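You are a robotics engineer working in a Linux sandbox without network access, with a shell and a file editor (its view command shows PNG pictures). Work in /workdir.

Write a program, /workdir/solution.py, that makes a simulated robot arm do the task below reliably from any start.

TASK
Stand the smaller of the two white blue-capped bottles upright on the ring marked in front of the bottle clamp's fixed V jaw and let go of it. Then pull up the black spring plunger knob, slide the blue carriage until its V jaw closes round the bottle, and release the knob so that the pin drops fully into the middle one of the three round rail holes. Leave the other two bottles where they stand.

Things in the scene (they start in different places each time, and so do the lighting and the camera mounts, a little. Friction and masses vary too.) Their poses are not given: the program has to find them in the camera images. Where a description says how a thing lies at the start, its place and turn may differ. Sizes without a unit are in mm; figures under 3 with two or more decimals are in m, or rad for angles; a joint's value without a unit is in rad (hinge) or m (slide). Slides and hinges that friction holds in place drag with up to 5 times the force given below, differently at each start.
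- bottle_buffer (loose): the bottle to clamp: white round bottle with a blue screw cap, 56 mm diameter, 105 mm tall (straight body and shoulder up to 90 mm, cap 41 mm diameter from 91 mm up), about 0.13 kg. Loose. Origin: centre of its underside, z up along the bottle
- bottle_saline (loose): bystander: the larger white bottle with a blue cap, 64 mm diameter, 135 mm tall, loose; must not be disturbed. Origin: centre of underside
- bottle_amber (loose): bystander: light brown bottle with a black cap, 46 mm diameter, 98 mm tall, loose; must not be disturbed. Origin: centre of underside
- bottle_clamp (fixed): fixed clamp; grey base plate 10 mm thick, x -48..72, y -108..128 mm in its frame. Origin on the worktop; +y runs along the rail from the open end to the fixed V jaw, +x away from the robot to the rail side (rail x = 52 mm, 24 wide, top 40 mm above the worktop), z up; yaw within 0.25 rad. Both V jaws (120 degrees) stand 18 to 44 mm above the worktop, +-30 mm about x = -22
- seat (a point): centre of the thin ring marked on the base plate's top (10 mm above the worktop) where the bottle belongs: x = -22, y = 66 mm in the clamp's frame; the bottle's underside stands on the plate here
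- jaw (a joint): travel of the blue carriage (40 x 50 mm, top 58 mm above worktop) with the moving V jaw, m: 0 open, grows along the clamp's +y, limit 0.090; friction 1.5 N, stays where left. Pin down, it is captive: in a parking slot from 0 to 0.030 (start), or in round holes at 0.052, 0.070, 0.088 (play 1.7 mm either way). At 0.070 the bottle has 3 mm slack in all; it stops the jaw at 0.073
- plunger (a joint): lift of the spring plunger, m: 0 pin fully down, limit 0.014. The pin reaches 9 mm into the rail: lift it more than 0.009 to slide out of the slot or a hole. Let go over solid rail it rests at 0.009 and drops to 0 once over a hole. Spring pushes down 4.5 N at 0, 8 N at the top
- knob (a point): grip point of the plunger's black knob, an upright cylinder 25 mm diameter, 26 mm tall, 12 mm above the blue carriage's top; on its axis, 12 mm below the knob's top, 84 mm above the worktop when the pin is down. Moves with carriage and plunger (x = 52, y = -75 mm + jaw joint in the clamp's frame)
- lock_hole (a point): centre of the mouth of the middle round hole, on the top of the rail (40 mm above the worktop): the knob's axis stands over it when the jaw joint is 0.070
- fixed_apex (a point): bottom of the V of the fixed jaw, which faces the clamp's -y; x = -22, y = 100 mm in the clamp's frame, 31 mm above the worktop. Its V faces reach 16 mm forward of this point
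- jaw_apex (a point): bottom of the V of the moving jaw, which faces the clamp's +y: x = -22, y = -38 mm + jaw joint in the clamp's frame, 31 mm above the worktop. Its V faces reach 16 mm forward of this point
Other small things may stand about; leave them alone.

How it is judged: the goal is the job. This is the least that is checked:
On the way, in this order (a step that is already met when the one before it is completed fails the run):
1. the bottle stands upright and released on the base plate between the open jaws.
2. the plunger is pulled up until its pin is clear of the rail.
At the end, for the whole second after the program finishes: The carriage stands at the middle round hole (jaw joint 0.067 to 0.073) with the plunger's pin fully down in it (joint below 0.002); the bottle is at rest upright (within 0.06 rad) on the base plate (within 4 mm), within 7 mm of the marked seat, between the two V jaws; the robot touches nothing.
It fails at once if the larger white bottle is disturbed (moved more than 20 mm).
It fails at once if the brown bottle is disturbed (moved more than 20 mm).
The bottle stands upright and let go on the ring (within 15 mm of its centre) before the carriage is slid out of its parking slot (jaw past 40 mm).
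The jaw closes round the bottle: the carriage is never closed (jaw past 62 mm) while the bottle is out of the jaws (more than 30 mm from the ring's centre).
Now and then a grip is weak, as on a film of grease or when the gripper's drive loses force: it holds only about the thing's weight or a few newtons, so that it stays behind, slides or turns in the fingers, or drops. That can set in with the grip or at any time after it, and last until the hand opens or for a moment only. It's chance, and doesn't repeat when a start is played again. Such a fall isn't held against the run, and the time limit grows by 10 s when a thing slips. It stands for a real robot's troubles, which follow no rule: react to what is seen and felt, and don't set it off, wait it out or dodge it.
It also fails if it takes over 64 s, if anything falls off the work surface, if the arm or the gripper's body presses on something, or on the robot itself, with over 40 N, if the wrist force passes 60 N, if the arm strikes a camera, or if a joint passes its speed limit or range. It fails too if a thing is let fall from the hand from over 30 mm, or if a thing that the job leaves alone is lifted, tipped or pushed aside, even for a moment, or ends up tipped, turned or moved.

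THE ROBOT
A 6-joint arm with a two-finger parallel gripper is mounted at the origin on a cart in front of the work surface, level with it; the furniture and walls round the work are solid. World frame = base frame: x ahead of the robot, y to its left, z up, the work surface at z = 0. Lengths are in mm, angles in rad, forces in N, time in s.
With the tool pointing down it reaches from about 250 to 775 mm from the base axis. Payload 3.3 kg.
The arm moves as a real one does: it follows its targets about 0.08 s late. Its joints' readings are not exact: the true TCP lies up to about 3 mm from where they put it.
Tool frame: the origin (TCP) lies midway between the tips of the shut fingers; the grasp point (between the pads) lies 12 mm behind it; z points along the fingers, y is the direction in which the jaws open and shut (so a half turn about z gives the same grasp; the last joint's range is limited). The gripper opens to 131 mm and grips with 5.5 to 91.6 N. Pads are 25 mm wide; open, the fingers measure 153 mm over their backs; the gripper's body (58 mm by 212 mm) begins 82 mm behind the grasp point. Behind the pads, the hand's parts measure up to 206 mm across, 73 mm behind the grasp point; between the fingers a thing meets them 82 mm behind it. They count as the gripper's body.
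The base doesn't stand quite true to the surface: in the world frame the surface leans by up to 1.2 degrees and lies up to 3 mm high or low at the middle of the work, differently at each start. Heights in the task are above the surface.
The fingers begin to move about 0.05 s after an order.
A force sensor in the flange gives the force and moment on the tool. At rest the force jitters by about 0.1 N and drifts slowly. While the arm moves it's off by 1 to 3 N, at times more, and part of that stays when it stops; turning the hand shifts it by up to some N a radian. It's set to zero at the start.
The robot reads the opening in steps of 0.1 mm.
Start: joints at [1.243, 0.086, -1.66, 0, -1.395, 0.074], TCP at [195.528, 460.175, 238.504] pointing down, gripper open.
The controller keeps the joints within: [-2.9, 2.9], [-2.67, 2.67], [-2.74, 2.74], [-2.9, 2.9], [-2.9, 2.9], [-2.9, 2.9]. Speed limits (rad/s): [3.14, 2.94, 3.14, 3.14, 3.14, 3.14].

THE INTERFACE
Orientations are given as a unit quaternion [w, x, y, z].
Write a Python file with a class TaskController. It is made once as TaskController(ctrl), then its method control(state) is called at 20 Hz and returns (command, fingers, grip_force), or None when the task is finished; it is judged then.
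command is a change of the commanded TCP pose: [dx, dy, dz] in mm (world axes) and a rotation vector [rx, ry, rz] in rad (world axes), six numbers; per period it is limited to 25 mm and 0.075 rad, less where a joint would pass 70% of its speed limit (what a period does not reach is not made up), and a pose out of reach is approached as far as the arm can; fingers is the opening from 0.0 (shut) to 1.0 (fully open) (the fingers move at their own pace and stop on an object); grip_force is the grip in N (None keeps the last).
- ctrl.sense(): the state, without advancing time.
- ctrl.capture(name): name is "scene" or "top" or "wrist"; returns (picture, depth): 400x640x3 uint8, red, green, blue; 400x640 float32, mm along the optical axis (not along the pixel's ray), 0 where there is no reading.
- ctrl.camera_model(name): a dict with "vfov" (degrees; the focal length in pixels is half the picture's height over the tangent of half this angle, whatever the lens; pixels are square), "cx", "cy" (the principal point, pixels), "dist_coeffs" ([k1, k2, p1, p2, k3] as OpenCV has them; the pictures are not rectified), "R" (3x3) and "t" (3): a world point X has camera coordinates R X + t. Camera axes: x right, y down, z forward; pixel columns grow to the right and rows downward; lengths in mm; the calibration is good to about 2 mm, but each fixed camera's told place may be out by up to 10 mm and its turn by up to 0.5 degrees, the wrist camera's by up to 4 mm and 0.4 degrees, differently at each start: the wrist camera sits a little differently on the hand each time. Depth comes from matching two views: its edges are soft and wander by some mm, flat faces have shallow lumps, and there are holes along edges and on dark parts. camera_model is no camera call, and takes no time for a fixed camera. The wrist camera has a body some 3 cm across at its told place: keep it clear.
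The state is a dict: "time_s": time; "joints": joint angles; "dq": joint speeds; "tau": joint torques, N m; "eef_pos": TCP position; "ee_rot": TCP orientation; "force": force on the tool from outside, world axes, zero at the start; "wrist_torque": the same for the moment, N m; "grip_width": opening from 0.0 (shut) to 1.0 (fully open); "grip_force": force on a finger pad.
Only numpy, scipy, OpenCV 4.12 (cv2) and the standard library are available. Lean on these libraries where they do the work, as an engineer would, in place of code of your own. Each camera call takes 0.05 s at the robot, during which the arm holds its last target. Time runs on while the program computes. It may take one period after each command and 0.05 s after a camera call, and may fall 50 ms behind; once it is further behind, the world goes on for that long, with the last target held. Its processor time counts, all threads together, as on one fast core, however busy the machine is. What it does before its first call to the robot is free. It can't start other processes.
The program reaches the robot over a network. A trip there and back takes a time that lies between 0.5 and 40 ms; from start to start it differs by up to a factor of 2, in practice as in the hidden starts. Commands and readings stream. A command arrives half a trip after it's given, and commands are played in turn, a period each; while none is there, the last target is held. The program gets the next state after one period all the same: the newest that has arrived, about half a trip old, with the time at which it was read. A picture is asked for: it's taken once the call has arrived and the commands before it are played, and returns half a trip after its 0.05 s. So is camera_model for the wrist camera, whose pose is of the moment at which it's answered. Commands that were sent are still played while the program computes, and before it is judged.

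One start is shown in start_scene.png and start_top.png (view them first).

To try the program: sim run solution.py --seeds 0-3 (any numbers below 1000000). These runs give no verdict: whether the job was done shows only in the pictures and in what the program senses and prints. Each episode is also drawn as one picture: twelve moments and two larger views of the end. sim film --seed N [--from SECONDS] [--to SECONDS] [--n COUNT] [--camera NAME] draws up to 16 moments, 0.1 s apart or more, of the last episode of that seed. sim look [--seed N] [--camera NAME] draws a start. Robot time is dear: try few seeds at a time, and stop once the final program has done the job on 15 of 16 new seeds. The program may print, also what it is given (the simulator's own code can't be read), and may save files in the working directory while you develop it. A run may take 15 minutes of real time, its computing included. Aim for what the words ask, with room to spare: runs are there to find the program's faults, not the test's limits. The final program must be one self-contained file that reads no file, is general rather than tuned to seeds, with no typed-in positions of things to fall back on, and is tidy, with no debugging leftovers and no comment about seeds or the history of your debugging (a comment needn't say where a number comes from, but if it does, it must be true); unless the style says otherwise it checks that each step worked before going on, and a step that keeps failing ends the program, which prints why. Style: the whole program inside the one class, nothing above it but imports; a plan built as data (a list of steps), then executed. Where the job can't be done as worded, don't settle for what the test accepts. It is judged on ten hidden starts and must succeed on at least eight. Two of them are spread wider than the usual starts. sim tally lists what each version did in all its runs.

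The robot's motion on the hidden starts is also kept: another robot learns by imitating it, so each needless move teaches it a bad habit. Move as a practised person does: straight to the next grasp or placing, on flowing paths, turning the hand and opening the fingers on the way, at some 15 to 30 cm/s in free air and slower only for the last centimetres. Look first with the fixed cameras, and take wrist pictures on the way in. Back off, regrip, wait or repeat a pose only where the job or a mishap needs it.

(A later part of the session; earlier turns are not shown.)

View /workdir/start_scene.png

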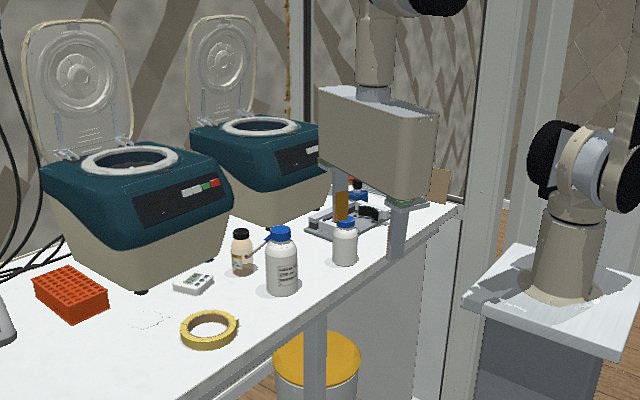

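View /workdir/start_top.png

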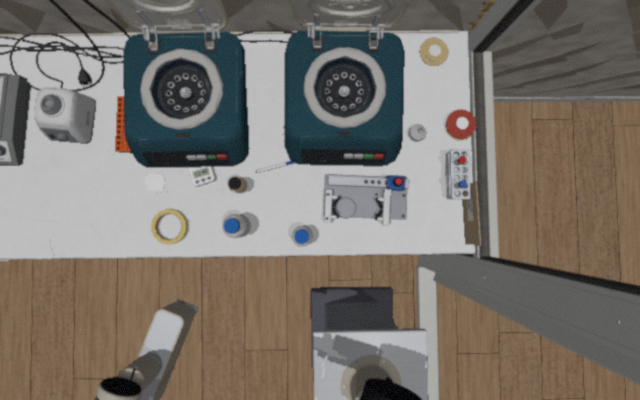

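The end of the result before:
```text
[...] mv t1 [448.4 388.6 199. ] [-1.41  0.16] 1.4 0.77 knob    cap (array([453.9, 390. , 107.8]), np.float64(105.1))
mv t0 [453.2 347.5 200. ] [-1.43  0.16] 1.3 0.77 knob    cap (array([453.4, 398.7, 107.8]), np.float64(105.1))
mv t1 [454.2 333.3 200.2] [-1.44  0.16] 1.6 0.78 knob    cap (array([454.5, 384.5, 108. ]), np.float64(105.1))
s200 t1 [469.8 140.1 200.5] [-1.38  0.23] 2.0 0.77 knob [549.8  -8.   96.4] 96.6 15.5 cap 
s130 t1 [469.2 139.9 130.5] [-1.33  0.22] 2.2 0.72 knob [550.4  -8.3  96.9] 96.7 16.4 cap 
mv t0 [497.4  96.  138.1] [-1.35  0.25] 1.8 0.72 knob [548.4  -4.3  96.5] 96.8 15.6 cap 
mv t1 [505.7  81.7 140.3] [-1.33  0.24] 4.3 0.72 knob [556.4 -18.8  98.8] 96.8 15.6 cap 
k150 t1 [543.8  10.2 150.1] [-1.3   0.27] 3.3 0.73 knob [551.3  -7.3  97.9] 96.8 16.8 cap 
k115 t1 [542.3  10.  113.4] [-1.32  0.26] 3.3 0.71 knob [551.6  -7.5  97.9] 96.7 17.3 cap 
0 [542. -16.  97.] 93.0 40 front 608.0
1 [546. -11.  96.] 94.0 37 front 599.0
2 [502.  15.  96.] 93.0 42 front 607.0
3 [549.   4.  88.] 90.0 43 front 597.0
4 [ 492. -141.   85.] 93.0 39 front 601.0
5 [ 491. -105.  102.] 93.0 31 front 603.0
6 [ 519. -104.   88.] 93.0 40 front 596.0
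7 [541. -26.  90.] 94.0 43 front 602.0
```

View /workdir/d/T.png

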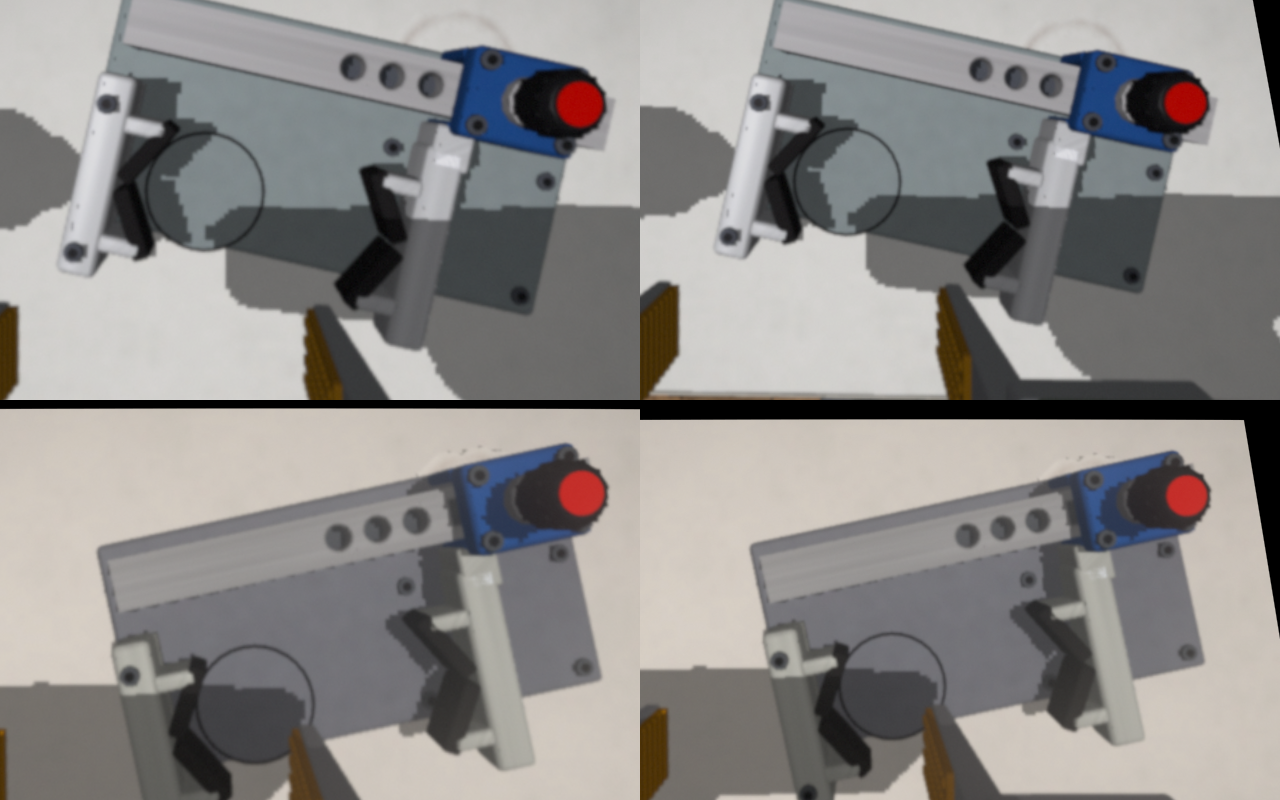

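```bash
cd /workdir; cat > solution.py <<'E'
from collections import deque
from types import SimpleNamespace

import cv2
import numpy as np
from scipy.interpolate import CubicSpline
from scipy.optimize import least_squares
from scipy.spatial.transform import Rotation


class TaskController:
    """Stands the small bottle in the clamp, then locks the carriage in the middle hole.

    Lengths are in mm. A hand pose is [x, y, z, yaw, tilt]: yaw about the worktop's normal,
    tilt about the axis along which the fingers open (positive swings the tips towards the
    camera's side of the hand). Steps are generators that yield one command per period.
    """

    class Mishap(Exception):
        """A step did not have its intended result."""

    # Robot
    PERIOD = 0.05
    MAX_OPENING = 131.0
    FAST, BRISK, SLOW = 280.0, 150.0, 40.0      # mm/s
    ACCELERATION = 800.0                        # mm/s^2
    POSE_SCALE = np.array([1, 1, 1, 200, 200])  # a radian of turn counts as 200 mm of path
    MAX_FAILURES = 4

    # Bottle
    BOTTLE_HEIGHT, BOTTLE_RADIUS = 105.0, 28.0
    CAP_RADIUS, CAP_HEIGHT = 20.5, 14.0
    BOTTLE_FORCE = 30.0

    # Clamp, in its own frame
    SEAT = np.array([-22.0, 66.0, 10.0])
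    LOCK_HOLE = np.array([52.0, -5.0, 40.0])
    PARKED_KNOB = np.array([52.0, -75.0, 96.0])  # centre of the knob's top at jaw travel 0
    LOCK_TRAVEL = 70.0
    RING_RADIUS, HOLE_RADIUS, HOLE_PITCH = 29.5, 6.2, 18.0
    KNOB_RADIUS, KNOB_DISC_RADIUS, KNOB_GRIP_DEPTH = 12.5, 9.0, 22.0
    PIN_DEPTH, PLUNGER_LIFT = 9.0, 12.0
    KNOB_FORCE = 30.0

    def __init__(self, ctrl):
        self.ctrl = ctrl
        self.state = None
        self.history = deque(maxlen=4)
        self.program = self.execute(self.build_plan())

    def control(self, state):
        self.record(state)
        return next(self.program, None)

    # ------------------------------------------------------------------ plan

    def build_plan(self):
        """Each step: its name, its action, and the recovery and the step to resume at if it fails."""
        def step(name, action, recovery, resume):
            return SimpleNamespace(name=name, action=action, recovery=recovery, resume=resume)

        return [
            step("survey", self.survey, self.pause, "survey"),
            step("grasp bottle", self.grasp_bottle, self.recover_bottle, "grasp bottle"),
            step("carry bottle", self.carry_bottle, self.recover_bottle, "grasp bottle"),
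            step("set bottle down", self.set_bottle_down, self.recover_bottle, "grasp bottle"),
            step("release bottle", self.release_bottle, self.recover_bottle, "grasp bottle"),
            step("grasp knob", self.grasp_knob, self.recover_knob, "grasp knob"),
            step("pull plunger", self.pull_plunger, self.recover_knob, "grasp knob"),
            step("slide carriage", self.slide_carriage, self.recover_knob, "grasp knob"),
            step("seat pin", self.seat_pin, self.recover_knob, "grasp knob"),
            step("withdraw", self.withdraw, self.pause, "grasp knob"),
        ]

    def execute(self, plan):
        self.start_up()
        names = [step.name for step in plan]
        failures = dict.fromkeys(names, 0)
        index = 0
        while index < len(plan):
            step = plan[index]
            try:
                yield from step.action()
                index += 1
                continue
            except self.Mishap as mishap:
                print(f"{self.state['time_s']:.1f} s, {step.name}: {mishap}")
            failures[step.name] += 1
            try:
                if failures[step.name] >= self.MAX_FAILURES:
                    raise self.Mishap(f"'{step.name}' failed {self.MAX_FAILURES} times")
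                yield from step.recovery()
            except self.Mishap as mishap:
                print(f"Giving up: {mishap}")
                return
            index = names.index(step.resume)
        print(f"Done after {self.state['time_s']:.1f} s")

    def require(self, condition, complaint):
        if not condition:
            raise self.Mishap(complaint)

    # ------------------------------------------------------------------ steps

    def start_up(self):
        position, self.sent_rotation = self.measured_pose(self.state)
        self.sent_position = position
        axis = self.sent_rotation.apply([1, 0, 0])
        self.pose = np.r_[position, np.arctan2(axis[1], axis[0]), 0.0]
        self.velocity = np.zeros(5)
        self.lean = Rotation.identity()
        self.opening, self.grip_force = self.MAX_OPENING, self.BOTTLE_FORCE
        self.cameras = {name: self.camera(name) for name in ("wrist", "top")}
        wrist, to_tool = self.cameras["wrist"], self.sent_rotation.inv()
        self.wrist_mount = (to_tool.apply(wrist.position - position), to_tool * wrist.rotation)

    def survey(self):
        """Finds the worktop, the bottle, the clamp and the obstacles with the top camera."""
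        view = self.look("top")
        self.worktop = view.worktop
        self.lean = view.worktop.rotation
        self.bottle = self.find_standing_bottle(view)
        self.require(self.bottle is not None, "the small bottle is not in sight")
        self.find_clamp(view)
        self.map_obstacles(view)
        self.knob_attitude = self.choose_knob_attitude()
        yield self.command(self.pose)

    def grasp_bottle(self):
        grasp = self.choose_bottle_grasp()
        self.opening = grasp.opening
        goal = np.r_[self.above(self.bottle, grasp.height), grasp.yaw, 0.0]
        look_height = self.BOTTLE_HEIGHT + 75 - grasp.height
        yield from self.glide([(self.raised(goal, look_height + 30), self.FAST, 70), (goal, self.FAST, 0)],
                              until=lambda: self.pose[2] - goal[2] < look_height)
        view = self.look("wrist")
        cap = self.locate_cap(view, self.above(self.bottle, self.BOTTLE_HEIGHT), 35)
        self.require(cap is not None, "the bottle is not where it was seen")
        self.map_shift += cap - self.above(self.bottle, self.BOTTLE_HEIGHT)
        self.shift_clamp(np.r_[(cap - self.above(self.bottle, self.BOTTLE_HEIGHT))[:2], 0])
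        self.bottle = self.above(cap, -self.BOTTLE_HEIGHT)
        goal[:3] = self.above(self.bottle, grasp.height)
        yield from self.glide([(self.raised(goal, self.BOTTLE_HEIGHT + 25 - grasp.height), self.FAST, 25),
                               (goal, self.BRISK, 0)])
        yield from self.close_on(grasp.width, self.BOTTLE_FORCE)
        self.bottle_in_hand = np.array([0.0, 0.0, grasp.height])

    def carry_bottle(self):
        route = self.choose_carry_route()
        seat = self.clamp_point(self.SEAT)
        yield from self.glide(route, watch=self.check_bottle_held,
                              until=lambda: np.linalg.norm(self.pose[:2] - seat[:2]) < 80
                              and abs(self.pose[3] - route[-1][0][3]) < 0.1)
        view = self.look("wrist")
        self.measure_bottle_in_hand(view)
        self.require(self.locate_clamp(view, with_ring=True), "the ring is not in sight")
        self.place_yaw = route[-1][0][3]
        over = self.placing_pose([0, -4, 0])
        over[2] = max(route[-2][0][2], over[2] + 55)
        yield from self.glide([(over, self.FAST, 25), (self.placing_pose([0, -3, 30]), self.BRISK, 10),
                               (self.placing_pose([0, -0.5, 0]), self.BRISK, 0)],
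                              watch=self.check_bottle_held, end_speed=self.BRISK,
                              until=lambda: self.pose[2] < self.placing_pose([0, 0, 42])[2])

    def set_bottle_down(self):
        rest = self.state["force"][2]
        touched = yield from self.glide(
            [(self.placing_pose([0, -1, 8]), 90, 4), (self.placing_pose([0, -0.5, -4]), 25, 0)],
            watch=self.check_bottle_held, until=lambda: self.state["force"][2] - rest > 5)
        gap = self.state["eef_pos"][2] - self.placing_pose([0, 0, 0])[2]
        self.require(touched, "the bottle did not touch down")
        self.require(gap < 25, "the bottle landed on the jaw")
        self.velocity[:] = 0

    def release_bottle(self):
        yield from self.open_to(self.width() + 22)
        top = self.clamp_point(self.SEAT + [0, 0, self.BOTTLE_HEIGHT])
        clear = self.raised(self.pose, top[2] + 40 - self.pose[2])
        yield from self.glide([(clear, self.FAST, 0)], end_speed=self.BRISK,
                              until=lambda: self.pose[2] > top[2] + 12)
        view = self.look("wrist")
        self.locate_clamp(view, with_ring=False)
        self.check_bottle_seated(view, 7)
        self.locate_knob(view)

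    def grasp_knob(self):
        self.opening = 2 * self.KNOB_RADIUS + 22
        goal = np.r_[self.above(self.knob, -self.KNOB_GRIP_DEPTH), self.knob_attitude]
        over = goal.copy()
        over[2] = max(self.pose[2], goal[2] + 50)
        yield from self.glide([(over, self.FAST, 35), (self.raised(goal, 20), self.BRISK, 0), (goal, 100, 0)])
        yield from self.close_on(2 * self.KNOB_RADIUS, self.KNOB_FORCE)

    def pull_plunger(self):
        lift = self.in_clamp(self.knob)[2] - self.PARKED_KNOB[2]
        lift = self.PIN_DEPTH if lift > self.PIN_DEPTH / 2 else 0.0
        self.free_force = self.state["force"].copy()
        yield from self.glide([(self.raised(self.pose, self.PLUNGER_LIFT - lift), 60, 0)])
        yield from self.hold(2)
        view = self.look("wrist")
        self.locate_clamp(view, with_ring=False)
        self.require(self.locate_knob(view), "the knob is not in sight")
        lift = self.in_clamp(self.knob)[2] - self.PARKED_KNOB[2]
        self.require(lift > self.PIN_DEPTH + 0.7, f"the plunger only rose {lift:.1f} mm")
        self.knob_offset = view.hand_position - self.knob

    def slide_carriage(self):
        knob = self.in_clamp(self.knob)
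        travel = np.array([0, self.LOCK_HOLE[1] - knob[1], 0])
        goal = self.pose.copy()
        goal[:3] += self.clamp.rotation.apply(travel)
        along = self.clamp.rotation.apply([0, 1, 0])
        blocked = yield from self.glide([(goal, 50, 0)],
                                        until=lambda: abs((self.state["force"] - self.free_force) @ along) > 22)
        self.require(not blocked, "the carriage is blocked")
        yield from self.hold(3)

    def seat_pin(self):
        landed = yield from self.glide([(self.raised(self.pose, 1.5 - self.PLUNGER_LIFT), 30, 0)],
                                       until=lambda: self.state["force"][2] - self.free_force[2] > 4)
        self.require(not landed, "the pin landed on the rail")
        yield from self.open_to(2 * self.KNOB_RADIUS + 22)

    def withdraw(self):
        yield from self.glide([(self.raised(self.pose, 55), self.BRISK, 0)])
        view = self.look("wrist")
        self.locate_clamp(view, with_ring=False)
        self.knob = self.clamp_point(self.PARKED_KNOB + [0, self.LOCK_TRAVEL, 0])
        self.require(self.locate_knob(view), "the knob is not in sight")
        _, travel, lift = self.in_clamp(self.knob) - self.PARKED_KNOB
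        print(f"jaw {travel:.1f} mm, plunger {lift:.1f} mm")
        self.require(abs(travel - self.LOCK_TRAVEL) < 5 and lift < 3.5, "the pin is not down in the middle hole")

    # ------------------------------------------------------------------ recoveries

    def pause(self):
        yield from self.hold(2)

    def recover_bottle(self):
        yield from self.hold(10)
        yield from self.open_to(90)
        yield from self.glide([(self.raised(self.pose, 250 - self.pose[2]), self.FAST, 0)])
        self.look("wrist")
        raise self.Mishap("no recovery")

    def recover_knob(self):
        yield from self.open_to(2 * self.KNOB_RADIUS + 22)
        self.knob = self.above(self.pose[:3], self.KNOB_GRIP_DEPTH)
        yield from self.glide([(self.raised(self.pose, 40), self.BRISK, 0)])
        view = self.look("wrist")
        self.require(self.locate_knob(view), "the knob is not in sight")

    # ------------------------------------------------------------------ checks

    def check_bottle_held(self):
        self.require(abs(self.width() - self.held_width) < 2.0, "the bottle slipped")

    def check_bottle_seated(self, view, tolerance):
        top = self.SEAT + [0, 0, self.BOTTLE_HEIGHT]
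        cap = self.locate_cap(view, self.clamp_point(top), 35)
        self.require(cap is not None, "the bottle does not stand in the clamp")
        error = self.in_clamp(cap) - top
        print("bottle off the seat by", error.round(1))
        self.require(np.linalg.norm(error[:2]) < tolerance and abs(error[2]) < 4, "the bottle is off its seat")

    def measure_bottle_in_hand(self, view):
        expected = view.hand_position + view.hand_rotation.apply(self.bottle_in_hand)
        cap = self.locate_cap(view, self.above(expected, self.BOTTLE_HEIGHT), 35)
        self.require(cap is not None, "the bottle is not in the hand")
        base = cap - self.BOTTLE_HEIGHT * view.worktop.rotation.apply([0, 0, 1])
        self.bottle_in_hand = view.hand_rotation.inv().apply(base - view.hand_position)

    # ------------------------------------------------------------------ geometry

    @staticmethod
    def frame(origin, rotation):
        return SimpleNamespace(origin=np.asarray(origin, float), rotation=rotation)

    def above(self, point, height):
        return point + self.lean.apply([0, 0, height])

    def raised(self, pose, height):
        return np.r_[self.above(pose[:3], height), pose[3:]]

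    def clamp_point(self, point):
        return self.clamp.origin + self.clamp.rotation.apply(point)

    def in_clamp(self, point):
        return self.clamp.rotation.inv().apply(point - self.clamp.origin)

    def shift_clamp(self, shift):
        self.clamp.origin = self.clamp.origin + shift
        self.knob = self.knob + shift

    def attitude(self, yaw, tilt):
        return self.lean * Rotation.from_euler("ZYX", np.stack([yaw, -tilt, np.full_like(yaw, np.pi)], -1))

    def placing_pose(self, offset):
        """The hand pose that holds the bottle's underside at an offset (clamp axes) from the seat."""
        hand = self.attitude(self.place_yaw, 0.0)
        return np.r_[self.clamp_point(self.SEAT + offset) - hand.apply(self.bottle_in_hand), self.place_yaw, 0.0]

    # ------------------------------------------------------------------ motion

    def record(self, state):
        self.state = state
        if not self.history or state["time_s"] > self.history[-1]["time_s"]:
            self.history.append(state)

    @staticmethod
    def measured_pose(state):
        return np.array(state["eef_pos"], float), Rotation.from_quat(np.roll(state["ee_rot"], -1))

    def width(self):
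        return self.state["grip_width"] * self.MAX_OPENING

    def command(self, pose):
        """The command that takes the target to a pose, within what one period allows."""
        self.velocity = (pose - self.pose) / self.PERIOD
        self.pose = pose.copy()
        move = pose[:3] - self.sent_position
        turn = (self.attitude(pose[3], pose[4]) * self.sent_rotation.inv()).as_rotvec()
        turn *= 0.07 / max(np.linalg.norm(turn), 0.07)
        self.sent_position = self.sent_position + move
        self.sent_rotation = Rotation.from_rotvec(turn) * self.sent_rotation
        return np.r_[move, turn], self.opening / self.MAX_OPENING, self.grip_force

    def hold(self, periods):
        for _ in range(periods):
            yield self.command(self.pose)

    def rounded_path(self, start, route):
        """Samples a route of (pose, speed, corner radius) with its corners rounded off.

        Returns the samples in scaled pose space and the speed limit at each.
        """
        points = [start * self.POSE_SCALE] + [pose * self.POSE_SCALE for pose, _, _ in route]
        samples, limits = [points[0][None]], [[route[0][1]]]
        for i, (_, speed, radius) in enumerate(route, 1):
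            corner = entry = leave = points[i]
            if i < len(route):
                back, ahead = points[i - 1] - corner, points[i + 1] - corner
                share = 0.5 if i > 1 else 0.95
                entry = corner + back * min(share, radius / max(np.linalg.norm(back[:3]), 1e-6))
                leave = corner + ahead * min(0.5, radius / max(np.linalg.norm(ahead[:3]), 1e-6))
            last = samples[-1][-1]
            count = int(np.linalg.norm(entry - last) / 2) + 4
            samples.append(np.linspace(last, entry, count + 1)[1:])
            t = np.linspace(0, 1, 21)[1:, None]
            samples.append((1 - t) ** 2 * entry + 2 * t * (1 - t) * corner + t ** 2 * leave)
            limits.append(np.full(count + len(t), speed))
        samples, limits = np.vstack(samples), np.concatenate(limits).astype(float)
        distinct = np.r_[True, np.linalg.norm(np.diff(samples, axis=0), axis=1) > 1e-6]
        return samples[distinct], limits[distinct]

    def glide(self, route, until=None, watch=None, end_speed=0.0):
        """Follows a route on from the present motion. Returns True if `until` cut it short."""
        speed = np.linalg.norm(self.velocity * self.POSE_SCALE)
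        if speed > 60 and len(route) > 1:
            route = [(self.pose + 0.07 * self.velocity, max(speed, route[0][1]), 30)] + list(route)
        path, limits = self.rounded_path(self.pose, route)
        if len(path) < 3:
            return False
        legs = np.diff(path, axis=0)
        lengths = np.linalg.norm(legs, axis=1)
        bends = np.linalg.norm(np.diff(legs / lengths[:, None], axis=0), axis=1) / lengths[1:]
        limits[1:-1] = np.minimum(limits[1:-1], np.sqrt(1.5 * self.ACCELERATION / np.maximum(bends, 1e-6)).clip(25))
        limits[0], limits[-1] = min(limits[0], speed), end_speed
        room = 2 * self.ACCELERATION * np.r_[0, np.cumsum(lengths)]
        squares = np.minimum(np.minimum.accumulate(limits ** 2 - room) + room,
                             np.minimum.accumulate((limits ** 2 + room)[::-1])[::-1] - room)
        speeds = np.sqrt(squares.clip(0))
        times = np.r_[0, np.cumsum(2 * lengths / (speeds[:-1] + speeds[1:]))]
        for t in np.linspace(0, times[-1], int(np.ceil(times[-1] / self.PERIOD)) + 1)[1:]:
            yield self.command(np.array([np.interp(t, times, axis) for axis in path.T]) / self.POSE_SCALE)
            if watch:
                watch()
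            if until and until():
                return True
        if not end_speed:
            self.velocity[:] = 0
        return False

    def close_on(self, width, force):
        self.opening, self.grip_force = 0.0, force
        for _ in range(30):
            before = self.width()
            yield self.command(self.pose)
            if abs(self.width() - before) < 0.25 and self.width() < width + 6:
                break
        self.require(abs(self.width() - width) < 4, f"the fingers stopped at {self.width():.0f} mm, not {width:.0f}")
        self.held_width = self.width()

    def open_to(self, opening):
        self.opening = opening
        for _ in range(20):
            yield self.command(self.pose)
            if self.width() > opening - 10:
                return
        raise self.Mishap("the fingers do not open")

    # ------------------------------------------------------------------ clearance

    def map_obstacles(self, view):
        """Builds height maps of all but the arm and the small bottle, grown sideways by 0 to 30 mm."""
        points = view.points[view.valid & (view.points[..., 2] > 8)]
        hand = self.state["eef_pos"][:2]
        along = (points[:, :2] @ hand / (hand @ hand)).clip(0, 1)
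        arm = np.linalg.norm(points[:, :2] - along[:, None] * hand, axis=1) < 140
        bottle = np.linalg.norm(points[:, :2] - self.to_worktop(view, self.bottle)[:2], axis=1) < self.BOTTLE_RADIUS + 9
        points = points[~arm & ~bottle & (np.abs(points[:, :2]).max(axis=1) < 895)]
        heights = np.zeros((600, 600), np.float32)
        np.maximum.at(heights, self.map_cells(points), points[:, 2])
        heights = cv2.morphologyEx(heights, cv2.MORPH_CLOSE, np.ones((2, 2), np.uint8))
        self.obstacles = np.dstack([
            cv2.dilate(heights, cv2.getStructuringElement(cv2.MORPH_ELLIPSE, (2 * r + 1, 2 * r + 1)))
            for r in range(11)])
        self.map_shift = np.zeros(3)

    @staticmethod
    def map_cells(points):
        cells = np.rint(points[..., :2] / 3 + 300).astype(int).clip(0, 599)
        return cells[..., 0], cells[..., 1]

    def hand_outline(self, opening):
        """Points on the fingers, the hand's body and the camera, in the tool frame."""
        def box(xs, ys, zs):
            return np.stack(np.meshgrid(xs, ys, zs), -1).reshape(-1, 3)

        half = opening / 2
        fingers = box([-12.5, 0, 12.5], [-half - 12, -half, half, half + 12], [0])
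        body = box([-29, 0, 29], np.linspace(-106, 106, 13), [-85])
        flanks = box([-29, 29], np.linspace(-106, 106, 5), [-130, -180])
        camera = self.wrist_mount[0] + box([-15, 15], [-15, 15], [18])
        return np.vstack([fingers, body, flanks, camera])

    def clearance(self, poses, outline):
        """The least gap (up to 30 mm) between the outline and the obstacles, for each pose."""
        poses = np.atleast_2d(poses)
        turns = self.attitude(poses[:, 3], poses[:, 4]).as_matrix()
        points = outline @ turns.transpose(0, 2, 1) + (poses[:, :3] - self.map_shift - self.worktop.origin)[:, None]
        points = points @ self.worktop.rotation.as_matrix()
        headroom = points[..., 2:] - self.obstacles[self.map_cells(points)]
        return np.maximum(headroom, np.arange(0, 33, 3, dtype=np.float32)).min(axis=(1, 2)).clip(max=30)

    def choose_knob_attitude(self):
        """Fingers along the rail, turned or leant back only as far as the surroundings need."""
        axis = self.clamp.rotation.apply([1, 0, 0])
        rail_yaw = np.arctan2(axis[1], axis[0])
        options = np.array([(rail_yaw + turn, tilt) for turn in np.linspace(-0.3, 0.3, 7)
                            for tilt in np.linspace(0, 0.4, 6)])
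        outline = self.hand_outline(2 * self.KNOB_RADIUS)
        outline = outline[outline[:, 2] < 0]
        ends = (self.knob, self.clamp_point(self.PARKED_KNOB + [0, self.LOCK_TRAVEL, 0]))
        gaps = np.min([self.clearance(np.c_[np.tile(self.above(end, -self.KNOB_GRIP_DEPTH), (len(options), 1)),
                                            options], outline) for end in ends], axis=0)
        return options[np.argmax(gaps.clip(max=18) - 12 * np.abs(options[:, 0] - rail_yaw) - 8 * options[:, 1])]

    def choose_bottle_grasp(self):
        """The grasp with room round it and the least turning; by the cap only if the body is hemmed in."""
        yaws = self.knob_attitude[0] + np.arange(-1.6, 2.01, 0.1)
        turning = np.abs(yaws - self.pose[3]) + 1.5 * np.abs(yaws - self.knob_attitude[0])
        best = None
        for height, radius, spare, penalty in ((50, self.BOTTLE_RADIUS, 26, 0), (56, self.BOTTLE_RADIUS, 16, 4),
                                               (93, self.CAP_RADIUS, 24, 9)):
            poses = np.c_[np.tile(self.above(self.bottle, height), (len(yaws), 1)), yaws, np.zeros_like(yaws)]
            gaps = self.clearance(poses, self.hand_outline(2 * radius + spare))
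            scores = gaps.clip(max=15) - 1.5 * turning - penalty
            i = np.argmax(scores)
            if best is None or scores[i] > best.score:
                best = SimpleNamespace(score=scores[i], gap=gaps[i], yaw=yaws[i], height=height,
                                       width=2 * radius, opening=2 * radius + spare)
        self.require(best.gap >= 3, "there is no room to grasp the bottle")
        return best

    def choose_carry_route(self):
        """The shortest low route to the seat, over or round what stands in between."""
        grip_height = self.bottle_in_hand[2]
        seat = self.clamp_point(self.SEAT + [0, 0, grip_height])
        yaws = self.knob_attitude[0] + np.arange(-1.2, 1.21, 0.1)
        gaps = self.clearance(np.c_[np.tile(seat, (len(yaws), 1)), yaws, np.zeros_like(yaws)],
                              self.hand_outline(self.width() + 22))
        goal = np.r_[seat, yaws[np.argmax(gaps.clip(max=10) - 3 * np.abs(yaws - self.knob_attitude[0]))], 0.0]
        angles = np.linspace(0, 2 * np.pi, 12, endpoint=False)
        base = self.bottle_in_hand + self.BOTTLE_RADIUS * np.c_[np.cos(angles), np.sin(angles), 0 * angles]
        outline = np.vstack([self.hand_outline(self.width()), base, self.bottle_in_hand])
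        for lift in range(70, 200, 15):
            start = self.raised(self.pose, self.above(self.bottle, lift + grip_height)[2] - self.pose[2])
            end = self.raised(goal, lift - self.SEAT[2])
            middle = 0.45 * start + 0.55 * end
            middle[3:] = goal[3:]
            route = [(start, self.FAST, 35), (middle, self.FAST, 50), (end, self.FAST, 25), (goal, self.BRISK, 0)]
            sweep = np.vstack([np.linspace(start, middle, 14)[3:], np.linspace(middle, end, 12)])
            if self.clearance(sweep, outline).min() >= 15:
                return route
        raise self.Mishap("there is no free way to the clamp")

    # ------------------------------------------------------------------ cameras

    def camera(self, name):
        model = self.ctrl.camera_model(name)
        focal = 200 / np.tan(np.radians(model["vfov"]) / 2)
        matrix = np.array([[focal, 0, model["cx"]], [0, focal, model["cy"]], [0, 0, 1]])
        lens = np.array(model["dist_coeffs"], float)
        xs, ys = cv2.initInverseRectificationMap(matrix, lens, np.eye(3), np.eye(3), (640, 400), cv2.CV_32FC1)
        rotation = Rotation.from_matrix(model["R"]).inv()
        return SimpleNamespace(matrix=matrix, lens=lens, rays=np.dstack([xs, ys, np.ones_like(xs)]),
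                               rotation=rotation, position=-rotation.apply(np.array(model["t"], float)))

    def look(self, name):
        """Takes a picture; its points are given in the frame of the worktop that it shows."""
        camera = self.cameras[name]
        picture, depth = self.ctrl.capture(name)
        self.record(self.ctrl.sense())
        view = SimpleNamespace(camera=camera, picture=picture, valid=depth > 0)
        position, rotation = camera.position, camera.rotation
        if name == "wrist":
            view.hand_position, view.hand_rotation = self.pose_at(self.state["time_s"] - self.PERIOD)
            position = view.hand_position + view.hand_rotation.apply(self.wrist_mount[0])
            rotation = view.hand_rotation * self.wrist_mount[1]
        points = camera.rays * depth[..., None]
        view.worktop = self.fit_worktop(rotation.apply(points[::6, ::6][view.valid[::6, ::6]]) + position)
        view.position = self.to_worktop(view, position)
        view.rotation = view.worktop.rotation.inv() * rotation
        view.points = cv2.transform(points, np.c_[view.rotation.as_matrix(), view.position])
        return view

    def pose_at(self, time):
        """The hand's pose at a recent moment, interpolated from the last states."""
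        positions, rotations = zip(*map(self.measured_pose, self.history))
        if len(positions) < 2:
            return positions[-1], rotations[-1]
        turns = (Rotation.concatenate(rotations) * rotations[-1].inv()).as_rotvec()
        pose = CubicSpline([state["time_s"] for state in self.history], np.c_[positions, turns])(time)
        return pose[:3], Rotation.from_rotvec(pose[3:]) * rotations[-1]

    def fit_worktop(self, points):
        """Fits the worktop's plane to the low points in front of the robot."""
        reach = np.linalg.norm(points[:, :2], axis=1)
        points = points[(np.abs(points[:, 2]) < 30) & (points[:, 0] > 250) & (reach < 900)]
        self.require(len(points) > 100, "the worktop is not in sight")
        terms = np.c_[points[:, :2], np.ones(len(points))]
        random = np.random.default_rng(0)
        triples = random.integers(len(points), size=(120, 3))
        planes = (np.linalg.pinv(terms[triples]) @ points[triples, 2:])[..., 0]
        planes = planes[np.linalg.norm(planes[:, :2], axis=1) < 0.05]
        self.require(len(planes), "the worktop is not level")
        errors = points[::3, 2] - planes @ terms[::3].T
        plane = planes[np.argmax((np.abs(errors) < 2).sum(axis=1) - 3 * (errors < -4).sum(axis=1))]
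        for _ in range(3):
            inliers = np.abs(terms @ plane - points[:, 2]) < 2.2
            plane = np.linalg.lstsq(terms[inliers], points[inliers, 2], rcond=None)[0]
        return self.frame([0, 0, plane[2]], Rotation.from_rotvec([plane[1], -plane[0], 0]))

    @staticmethod
    def to_worktop(view, point):
        return view.worktop.rotation.inv().apply(point - view.worktop.origin)

    @staticmethod
    def to_world(view, point):
        return view.worktop.origin + view.worktop.rotation.apply(point)

    @staticmethod
    def colour_mask(view, colour):
        hsv = cv2.cvtColor(view.picture, cv2.COLOR_RGB2HSV)
        if colour == "blue":
            return cv2.inRange(hsv, (98, 95, 25), (124, 255, 255))
        return cv2.inRange(hsv, (0, 100, 35), (8, 255, 255)) | cv2.inRange(hsv, (170, 100, 35), (180, 255, 255))

    @staticmethod
    def blobs(view, mask, least):
        """The points of each patch of a mask that has at least `least` depth readings."""
        count, labels, stats, _ = cv2.connectedComponentsWithStats(mask)
        for label in range(1, count):
            x, y, w, h, area = stats[label]
            if area >= least:
                box = np.s_[y:y + h, x:x + w]
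                points = view.points[box][(labels[box] == label) & view.valid[box]]
                if len(points) >= least:
                    yield points

    # ------------------------------------------------------------------ finding things

    def find_standing_bottle(self, view):
        """The underside of the bottle whose blue cap has the small bottle's size and height."""
        best, best_error = None, 16.0
        for points in self.blobs(view, self.colour_mask(view, "blue"), 50):
            height = np.percentile(points[:, 2], 65)
            top = points[np.abs(points[:, 2] - height) < 8, :2]
            radius = np.sqrt(2 * top.var(axis=0).sum())
            error = abs(height - self.BOTTLE_HEIGHT)
            if error < best_error and abs(radius - self.CAP_RADIUS) < 6:
                best, best_error = self.to_world(view, np.r_[top.mean(axis=0), 0]), error
        return best

    def find_clamp(self, view):
        """Finds the knob on its blue carriage, then fits the clamp's relief round it."""
        blue = view.points[(self.colour_mask(view, "blue") > 0) & view.valid]
        blue = blue[np.abs(blue[:, 2] - 60) < 18]
        knobs = [np.median(points, axis=0) for points in self.blobs(view, self.colour_mask(view, "red"), 8)]
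        knobs = [knob for knob in knobs if abs(knob[2] - self.PARKED_KNOB[2]) < 20]
        support = [(np.linalg.norm(blue[:, :2] - knob[:2], axis=1) < 35).sum() for knob in knobs]
        self.require(knobs and max(support) > 20, "the clamp's knob is not in sight")
        knob = knobs[np.argmax(support)][:2]
        points = view.points[view.valid]
        points = points[np.abs(points[:, :2] - knob).max(axis=1) < 260]
        points = np.c_[points[:, :2] - knob, points[:, 2]]
        points = points[(points[:, 0] > -190) & (points[:, 0] < 90) & (points[:, 1] > -90) & (points[:, 2] < 60)][::2]

        def misfit(yaw, travel):
            x = np.cos(yaw) * points[:, 0] + np.sin(yaw) * points[:, 1] + self.PARKED_KNOB[0]
            y = np.cos(yaw) * points[:, 1] - np.sin(yaw) * points[:, 0] + self.PARKED_KNOB[1] + travel
            plate = (x > -48) & (x < 72) & (y > -108) & (y < 128)
            rail = plate & (np.abs(x - 52) < 12) & (y < 124)
            fixed_jaw = (x > -67) & (x < 23) & (y > 108) & (y < 124)
            relief = np.where(rail | fixed_jaw, 40, 10 * plate)
            return np.minimum(np.abs(points[:, 2] - relief), 20).sum()

        yaw = min(np.arange(-0.5, 0.51, 0.04), key=lambda value: misfit(value, 15))
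        travel = min(np.arange(-4, 36, 2), key=lambda value: misfit(yaw, value))
        yaw = min(yaw + np.arange(-0.04, 0.041, 0.008), key=lambda value: misfit(value, travel))
        self.knob = self.to_world(view, np.r_[knob, self.PARKED_KNOB[2]])
        rotation = view.worktop.rotation * Rotation.from_euler("z", yaw)
        self.clamp = self.frame(self.knob - rotation.apply(self.PARKED_KNOB + [0, travel, 0]), rotation)

    def locate_cap(self, view, expected, reach):
        return self.locate_disc(view, "blue", expected, reach, 22, self.CAP_RADIUS, self.CAP_HEIGHT)

    def locate_knob(self, view):
        knob = self.locate_disc(view, "red", self.knob, 35, 22, self.KNOB_DISC_RADIUS, 0.0)
        if knob is not None:
            self.knob = knob
        return knob is not None

    def locate_disc(self, view, colour, expected, reach, depth_reach, radius, skirt):
        """The centre of the top of an upright coloured cylinder, `skirt` tall, from its outline."""
        expected = self.to_worktop(view, expected)
        mask = self.colour_mask(view, colour)
        best = None
        for outline in cv2.findContours(mask, cv2.RETR_EXTERNAL, cv2.CHAIN_APPROX_NONE)[0]:
            if cv2.contourArea(outline) < radius ** 2:
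                continue
            inside = cv2.drawContours(np.zeros_like(mask), [outline], 0, 1, cv2.FILLED)
            points = view.points[(inside > 0) & view.valid]
            if len(points) < 30:
                continue
            top = points[np.abs(points[:, 2] - np.percentile(points[:, 2], 70)) < 2.5]
            centre = np.median(top, axis=0)
            distance = np.linalg.norm(centre[:2] - expected[:2])
            if distance < reach and abs(centre[2] - expected[2]) < depth_reach:
                best, reach = (outline[:, 0], centre), distance
        if best is None:
            return None
        pixels, centre = best
        highest = cv2.dilate(np.where(view.valid, view.points[..., 2], 0), np.ones((11, 11), np.uint8))
        pixels = pixels[(highest[pixels[:, 1], pixels[:, 0]] < centre[2] + 8)
                        & (pixels > 0).all(axis=1) & (pixels < (639, 399)).all(axis=1)]
        if len(pixels) < 20:
            return None
        rays = view.rotation.apply(view.camera.rays[pixels[:, 1], pixels[:, 0]])
        slopes = rays[:, :2] / rays[:, 2:]
        levels = np.linspace(centre[2] - skirt, centre[2], 5) - view.position[2]
        crossings = view.position[:2] + slopes[:, None] * levels[:, None]
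        fit = least_squares(lambda c: np.linalg.norm(crossings - c[:2], axis=2).min(axis=1) - c[2],
                            np.r_[centre[:2], radius], loss="soft_l1", f_scale=0.4, max_nfev=20)
        if abs(fit.x[2] - radius) > 2.5:
            return None
        return self.to_world(view, np.r_[fit.x[:2], centre[2]])

    def plan_view(self, view, centre, half_size):
        """Log brightness on a level patch of the clamp (0.5 mm cells), and where that patch is in sight."""
        xs, ys = (np.arange(-2 * half, 2 * half + 1) / 2 for half in half_size)
        grid = np.stack(np.meshgrid(xs, ys, [0.0], indexing="ij"), -1).reshape(-1, 3)
        points = self.to_worktop(view, self.clamp_point(centre + grid))
        points = view.rotation.inv().apply(points - view.position)
        camera = view.camera
        slopes = points[:, :2] / points[:, 2:]
        slopes *= 1 + camera.lens[0] * (slopes ** 2).sum(axis=1, keepdims=True)
        pixels = (slopes * camera.matrix[0, 0] + camera.matrix[:2, 2]).reshape(len(xs), len(ys), 2).astype(np.float32)
        grey = cv2.remap(cv2.cvtColor(view.picture, cv2.COLOR_RGB2GRAY).astype(np.float32), pixels, None,
                         cv2.INTER_LINEAR, borderMode=cv2.BORDER_REPLICATE)
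        heights = cv2.remap(np.where(view.valid, view.points[..., 2], 0), pixels, None, cv2.INTER_NEAREST,
                            borderValue=1000)
        seen = cv2.erode((heights < centre[2] + 6).astype(np.uint8), np.ones((3, 3), np.uint8))
        return np.log(cv2.GaussianBlur(grey, (0, 0), 0.8) + 10), seen

    @staticmethod
    def best_match(scores):
        """The offset (mm) of a score map's peak from its middle, and the peak's value."""
        scores = cv2.resize(scores, None, fx=3, fy=3, interpolation=cv2.INTER_CUBIC)
        peak = np.unravel_index(np.argmax(scores), scores.shape)
        return np.r_[(np.array(peak) - (np.array(scores.shape) - 1) / 2) / 6, 0], scores[peak]

    def locate_ring(self, view):
        """How far the thin dark ring lies from where it is expected, in clamp axes."""
        grey, seen = self.plan_view(view, self.SEAT, (52, 52))
        lines = cv2.morphologyEx(grey, cv2.MORPH_BLACKHAT, np.ones((7, 7), np.uint8)).clip(max=0.3) * seen
        off_ring = np.hypot(*np.mgrid[-66:67, -66:67]) / 2 - self.RING_RADIUS
        ring = np.exp(-(off_ring / 0.7) ** 2) - 0.33 * np.exp(-(off_ring / 2.1) ** 2)
        offset, score = self.best_match(cv2.matchTemplate(lines, ring.astype(np.float32), cv2.TM_CCORR))
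        self.scores = [score]
        return offset if score > 10 else None

    def locate_holes(self, view):
        """How far the row of three dark holes lies from where it is expected, in clamp axes."""
        grey, seen = self.plan_view(view, self.LOCK_HOLE, (16, 34))
        slope = np.dstack(np.gradient(grey)) * seen[..., None]
        slope /= np.linalg.norm(slope, axis=2, keepdims=True) + 0.03
        x, y = np.mgrid[-16:17, -52:53] / 2
        y = (y + self.HOLE_PITCH / 2) % self.HOLE_PITCH - self.HOLE_PITCH / 2
        radius = np.hypot(x, y) + 1e-6
        rims = np.dstack([x, y]) * (np.exp(-((radius - self.HOLE_RADIUS) / 0.6) ** 2) / radius)[..., None]
        offset, score = self.best_match(cv2.matchTemplate(slope.astype(np.float32), rims.astype(np.float32),
                                                          cv2.TM_CCORR))
        self.scores.append(score)
        return offset if score > 50 else None

    def locate_clamp(self, view, with_ring):
        """Refines the clamp's pose from the rail holes and, if wanted, the ring. True if they were found."""
        self.scores = []
        anchor = self.to_worktop(view, self.clamp_point(self.LOCK_HOLE))
        anchor = self.to_world(view, np.r_[anchor[:2], self.LOCK_HOLE[2]])
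        axis = view.worktop.rotation.inv().apply(self.clamp.rotation.apply([1, 0, 0]))
        rotation = view.worktop.rotation * Rotation.from_euler("z", np.arctan2(axis[1], axis[0]))
        self.clamp = self.frame(anchor - rotation.apply(self.LOCK_HOLE), rotation)
        if with_ring:
            offset = self.locate_ring(view)
            if offset is None:
                return False
            self.shift_clamp(rotation.apply(offset))
        offset = self.locate_holes(view)
        if offset is None:
            return with_ring
        if with_ring:
            seat, arm = self.clamp_point(self.SEAT), self.LOCK_HOLE - self.SEAT
            rotation = rotation * Rotation.from_euler("z", np.cross(arm, offset)[2] / (arm[:2] @ arm[:2]))
            self.clamp = self.frame(seat - rotation.apply(self.SEAT), rotation)
        else:
            self.shift_clamp(rotation.apply(offset))
        return True
E
cat > wrap.py <<'E'

import pickle, time, os
_Base = TaskController
class TaskController(_Base):
    def __init__(s, ctrl):
        s.L=[]; s.P=[]; s.tag=None; s.cur=''
        super().__init__(ctrl)
    def build_plan(s):
        plan=super().build_plan()
        def w(name,f):
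            def g():
                s.cur=name
                return (yield from f())
            return g
        for p in plan: p.action=w(p.name,p.action); p.recovery=w('REC',p.recovery)
        return plan
    def look(s,name):
        v=super().look(name)
        s.P.append((s.cur,name,s.state['time_s'],{k:x for k,x in vars(v).items() if k!='camera'},dict(vars(s.clamp)) if hasattr(s,'clamp') else None))
        return v
    def locate_clamp(s,view,with_ring):
        r=super().locate_clamp(view,with_ring)
        print('  clamp',s.cur,r,'seat',s.clamp_point(s.SEAT).round(1),'hole',s.clamp_point(s.LOCK_HOLE).round(1),'yaw',s.clamp.rotation.as_rotvec().round(3),np.round(getattr(s,'scores',0)))
        return r
    def locate_knob(s,view):
        r=super().locate_knob(view); print('  knob',s.cur,r,(s.in_clamp(s.knob)-s.PARKED_KNOB).round(1)); return r
    def measure_bottle_in_hand(s,view):
        super().measure_bottle_in_hand(view); print('  inhand',s.bottle_in_hand.round(1))
    def choose_bottle_grasp(s):
        g=super().choose_bottle_grasp(); print('  grasp',s.bottle.round(),{k:round(float(x),2) for k,x in vars(g).items()},'knob att',s.knob_attitude.round(2),'seat',s.clamp_point(s.SEAT).round(1),s.clamp.rotation.as_rotvec().round(3))
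        if s.tag is None: s.tag='%d_%d'%(s.bottle[0],s.bottle[1]); print('  tag',s.tag)
        return g
    def control(s,st):
        t=time.process_time()
        try: c=super().control(st)
        except Exception:
            import traceback; print(traceback.format_exc()); c=None
        s.L.append((st,c,s.cur,s.pose.copy(),time.process_time()-t))
        if c is None:
            pickle.dump((s.L,s.P,{k:vars(x) for k,x in s.cameras.items()}),open('d/r%s.pkl'%s.tag,'wb'))
        return c
E
cat > go.sh <<'E'
cat solution.py wrap.py > dev.py; sim run dev.py --seeds $1
E
cat > lg.py <<'E'
import pickle,sys,numpy as np
np.set_printoptions(suppress=True,linewidth=200,formatter={'float':lambda x:'%6.1f'%x})
L,P,C=pickle.load(open('d/r%s.pkl'%sys.argv[1],'rb'))
a,b=(float(sys.argv[2]),float(sys.argv[3])) if len(sys.argv)>2 else (0,99)
for st,c,cur,pose,cpu in L:
    if a<=st['time_s']<=b: print('%5.2f'%st['time_s'],cur[:12].ljust(12),pose[:3],st['eef_pos'],st['force'],'w%5.1f g%4.1f'%(st['grip_width']*131,st['grip_force']),'%.2f'%pose[3],int(cpu*1000))
E
cat > pv.py <<'E'
import pickle,sys,numpy as np,cv2
I=[]
for t in sys.argv[1:]:
  L,P,C=pickle.load(open('d/r%s.pkl'%t,'rb'))
  for cur,name,tt,v,cl in P:
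    if cur=='survey': continue
    im=v['picture'][...,::-1].copy();cv2.putText(im,'%s %.1f'%(cur,tt),(5,390),0,.7,(0,255,255),2);I.append(im)
while len(I)%3: I.append(I[0]*0)
cv2.imwrite('d/T.png',np.vstack([np.hstack(I[i:i+3]) for i in range(0,len(I),3)]))
E
sh go.sh 1-2
```

```text
seed 1: ran (4.2 s, 0.23 s of it while the program computed)
  peaks (forces smoothed over 0.04 s; joint_speed as a share of its limit): {'wrist_N': 3.5, 'joint_speed': 0.15}
  printed:
      grasp [446. 407.   1.] {'score': 13.24, 'gap': 15.0, 'yaw': 0.6, 'height': 50.0, 'width': 56.0, 'opening': 82.0} knob att [0.2  0.08] seat [448.9 115.7   9.3] [0.007 0.027 0.196]
      tag 445_406
    1.7 s, grasp bottle: the bottle is not where it was seen
    Giving up: no recovery
seed 2: ran (13.48 s, 0.21 s of it while the program computed)
  peaks (forces smoothed over 0.04 s; joint_speed as a share of its limit): {'wrist_N': 27.83, 'joint_speed': 0.37}
  printed:
      grasp [496. 367.  10.] {'score': 11.07, 'gap': 15.0, 'yaw': -0.7, 'height': 50.0, 'width': 56.0, 'opening': 82.0} knob att [-0.2   0.08] seat [495.5 118.7  15.1] [ 0.02  -0.007 -0.204]
      tag 496_367
      inhand [-1.2  1.5 48.8]
      clamp carry bottle True seat [480.4 114.6   7.5] hole [537.4  28.9  36.1] yaw [ 0.014  0.004 -0.218] [ 29. 371.]
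      clamp release bottle True seat [481.9 115.6   7.8] hole [538.8  29.9  36.4] yaw [ 0.014  0.004 -0.218] [406.]
    bottle off the seat by [-0.1 -1.8  0.4]
      knob release bottle True [-0.3 17.   0.9]
      clamp pull plunger True seat [483.9 117.1   8.3] hole [540.9  31.3  36.9] yaw [ 0.016  0.003 -0.218] [424.]
      knob pull plunger True [-0.3 14.2 10.7]
      clamp withdraw False seat [483.9 117.1   7.9] hole [540.9  31.3  36.5] yaw [ 0.016  0.002 -0.218] [22.]
      knob withdraw True [-1.1 67.8  1. ]
    jaw 67.8 mm, plunger 1.0 mm
    Done after 12.2 s
seed 1 drawn, picture: /workdir/pics/film_12_1.png
seed 2 drawn, picture: /workdir/pics/film_12_2.png
2 run
```

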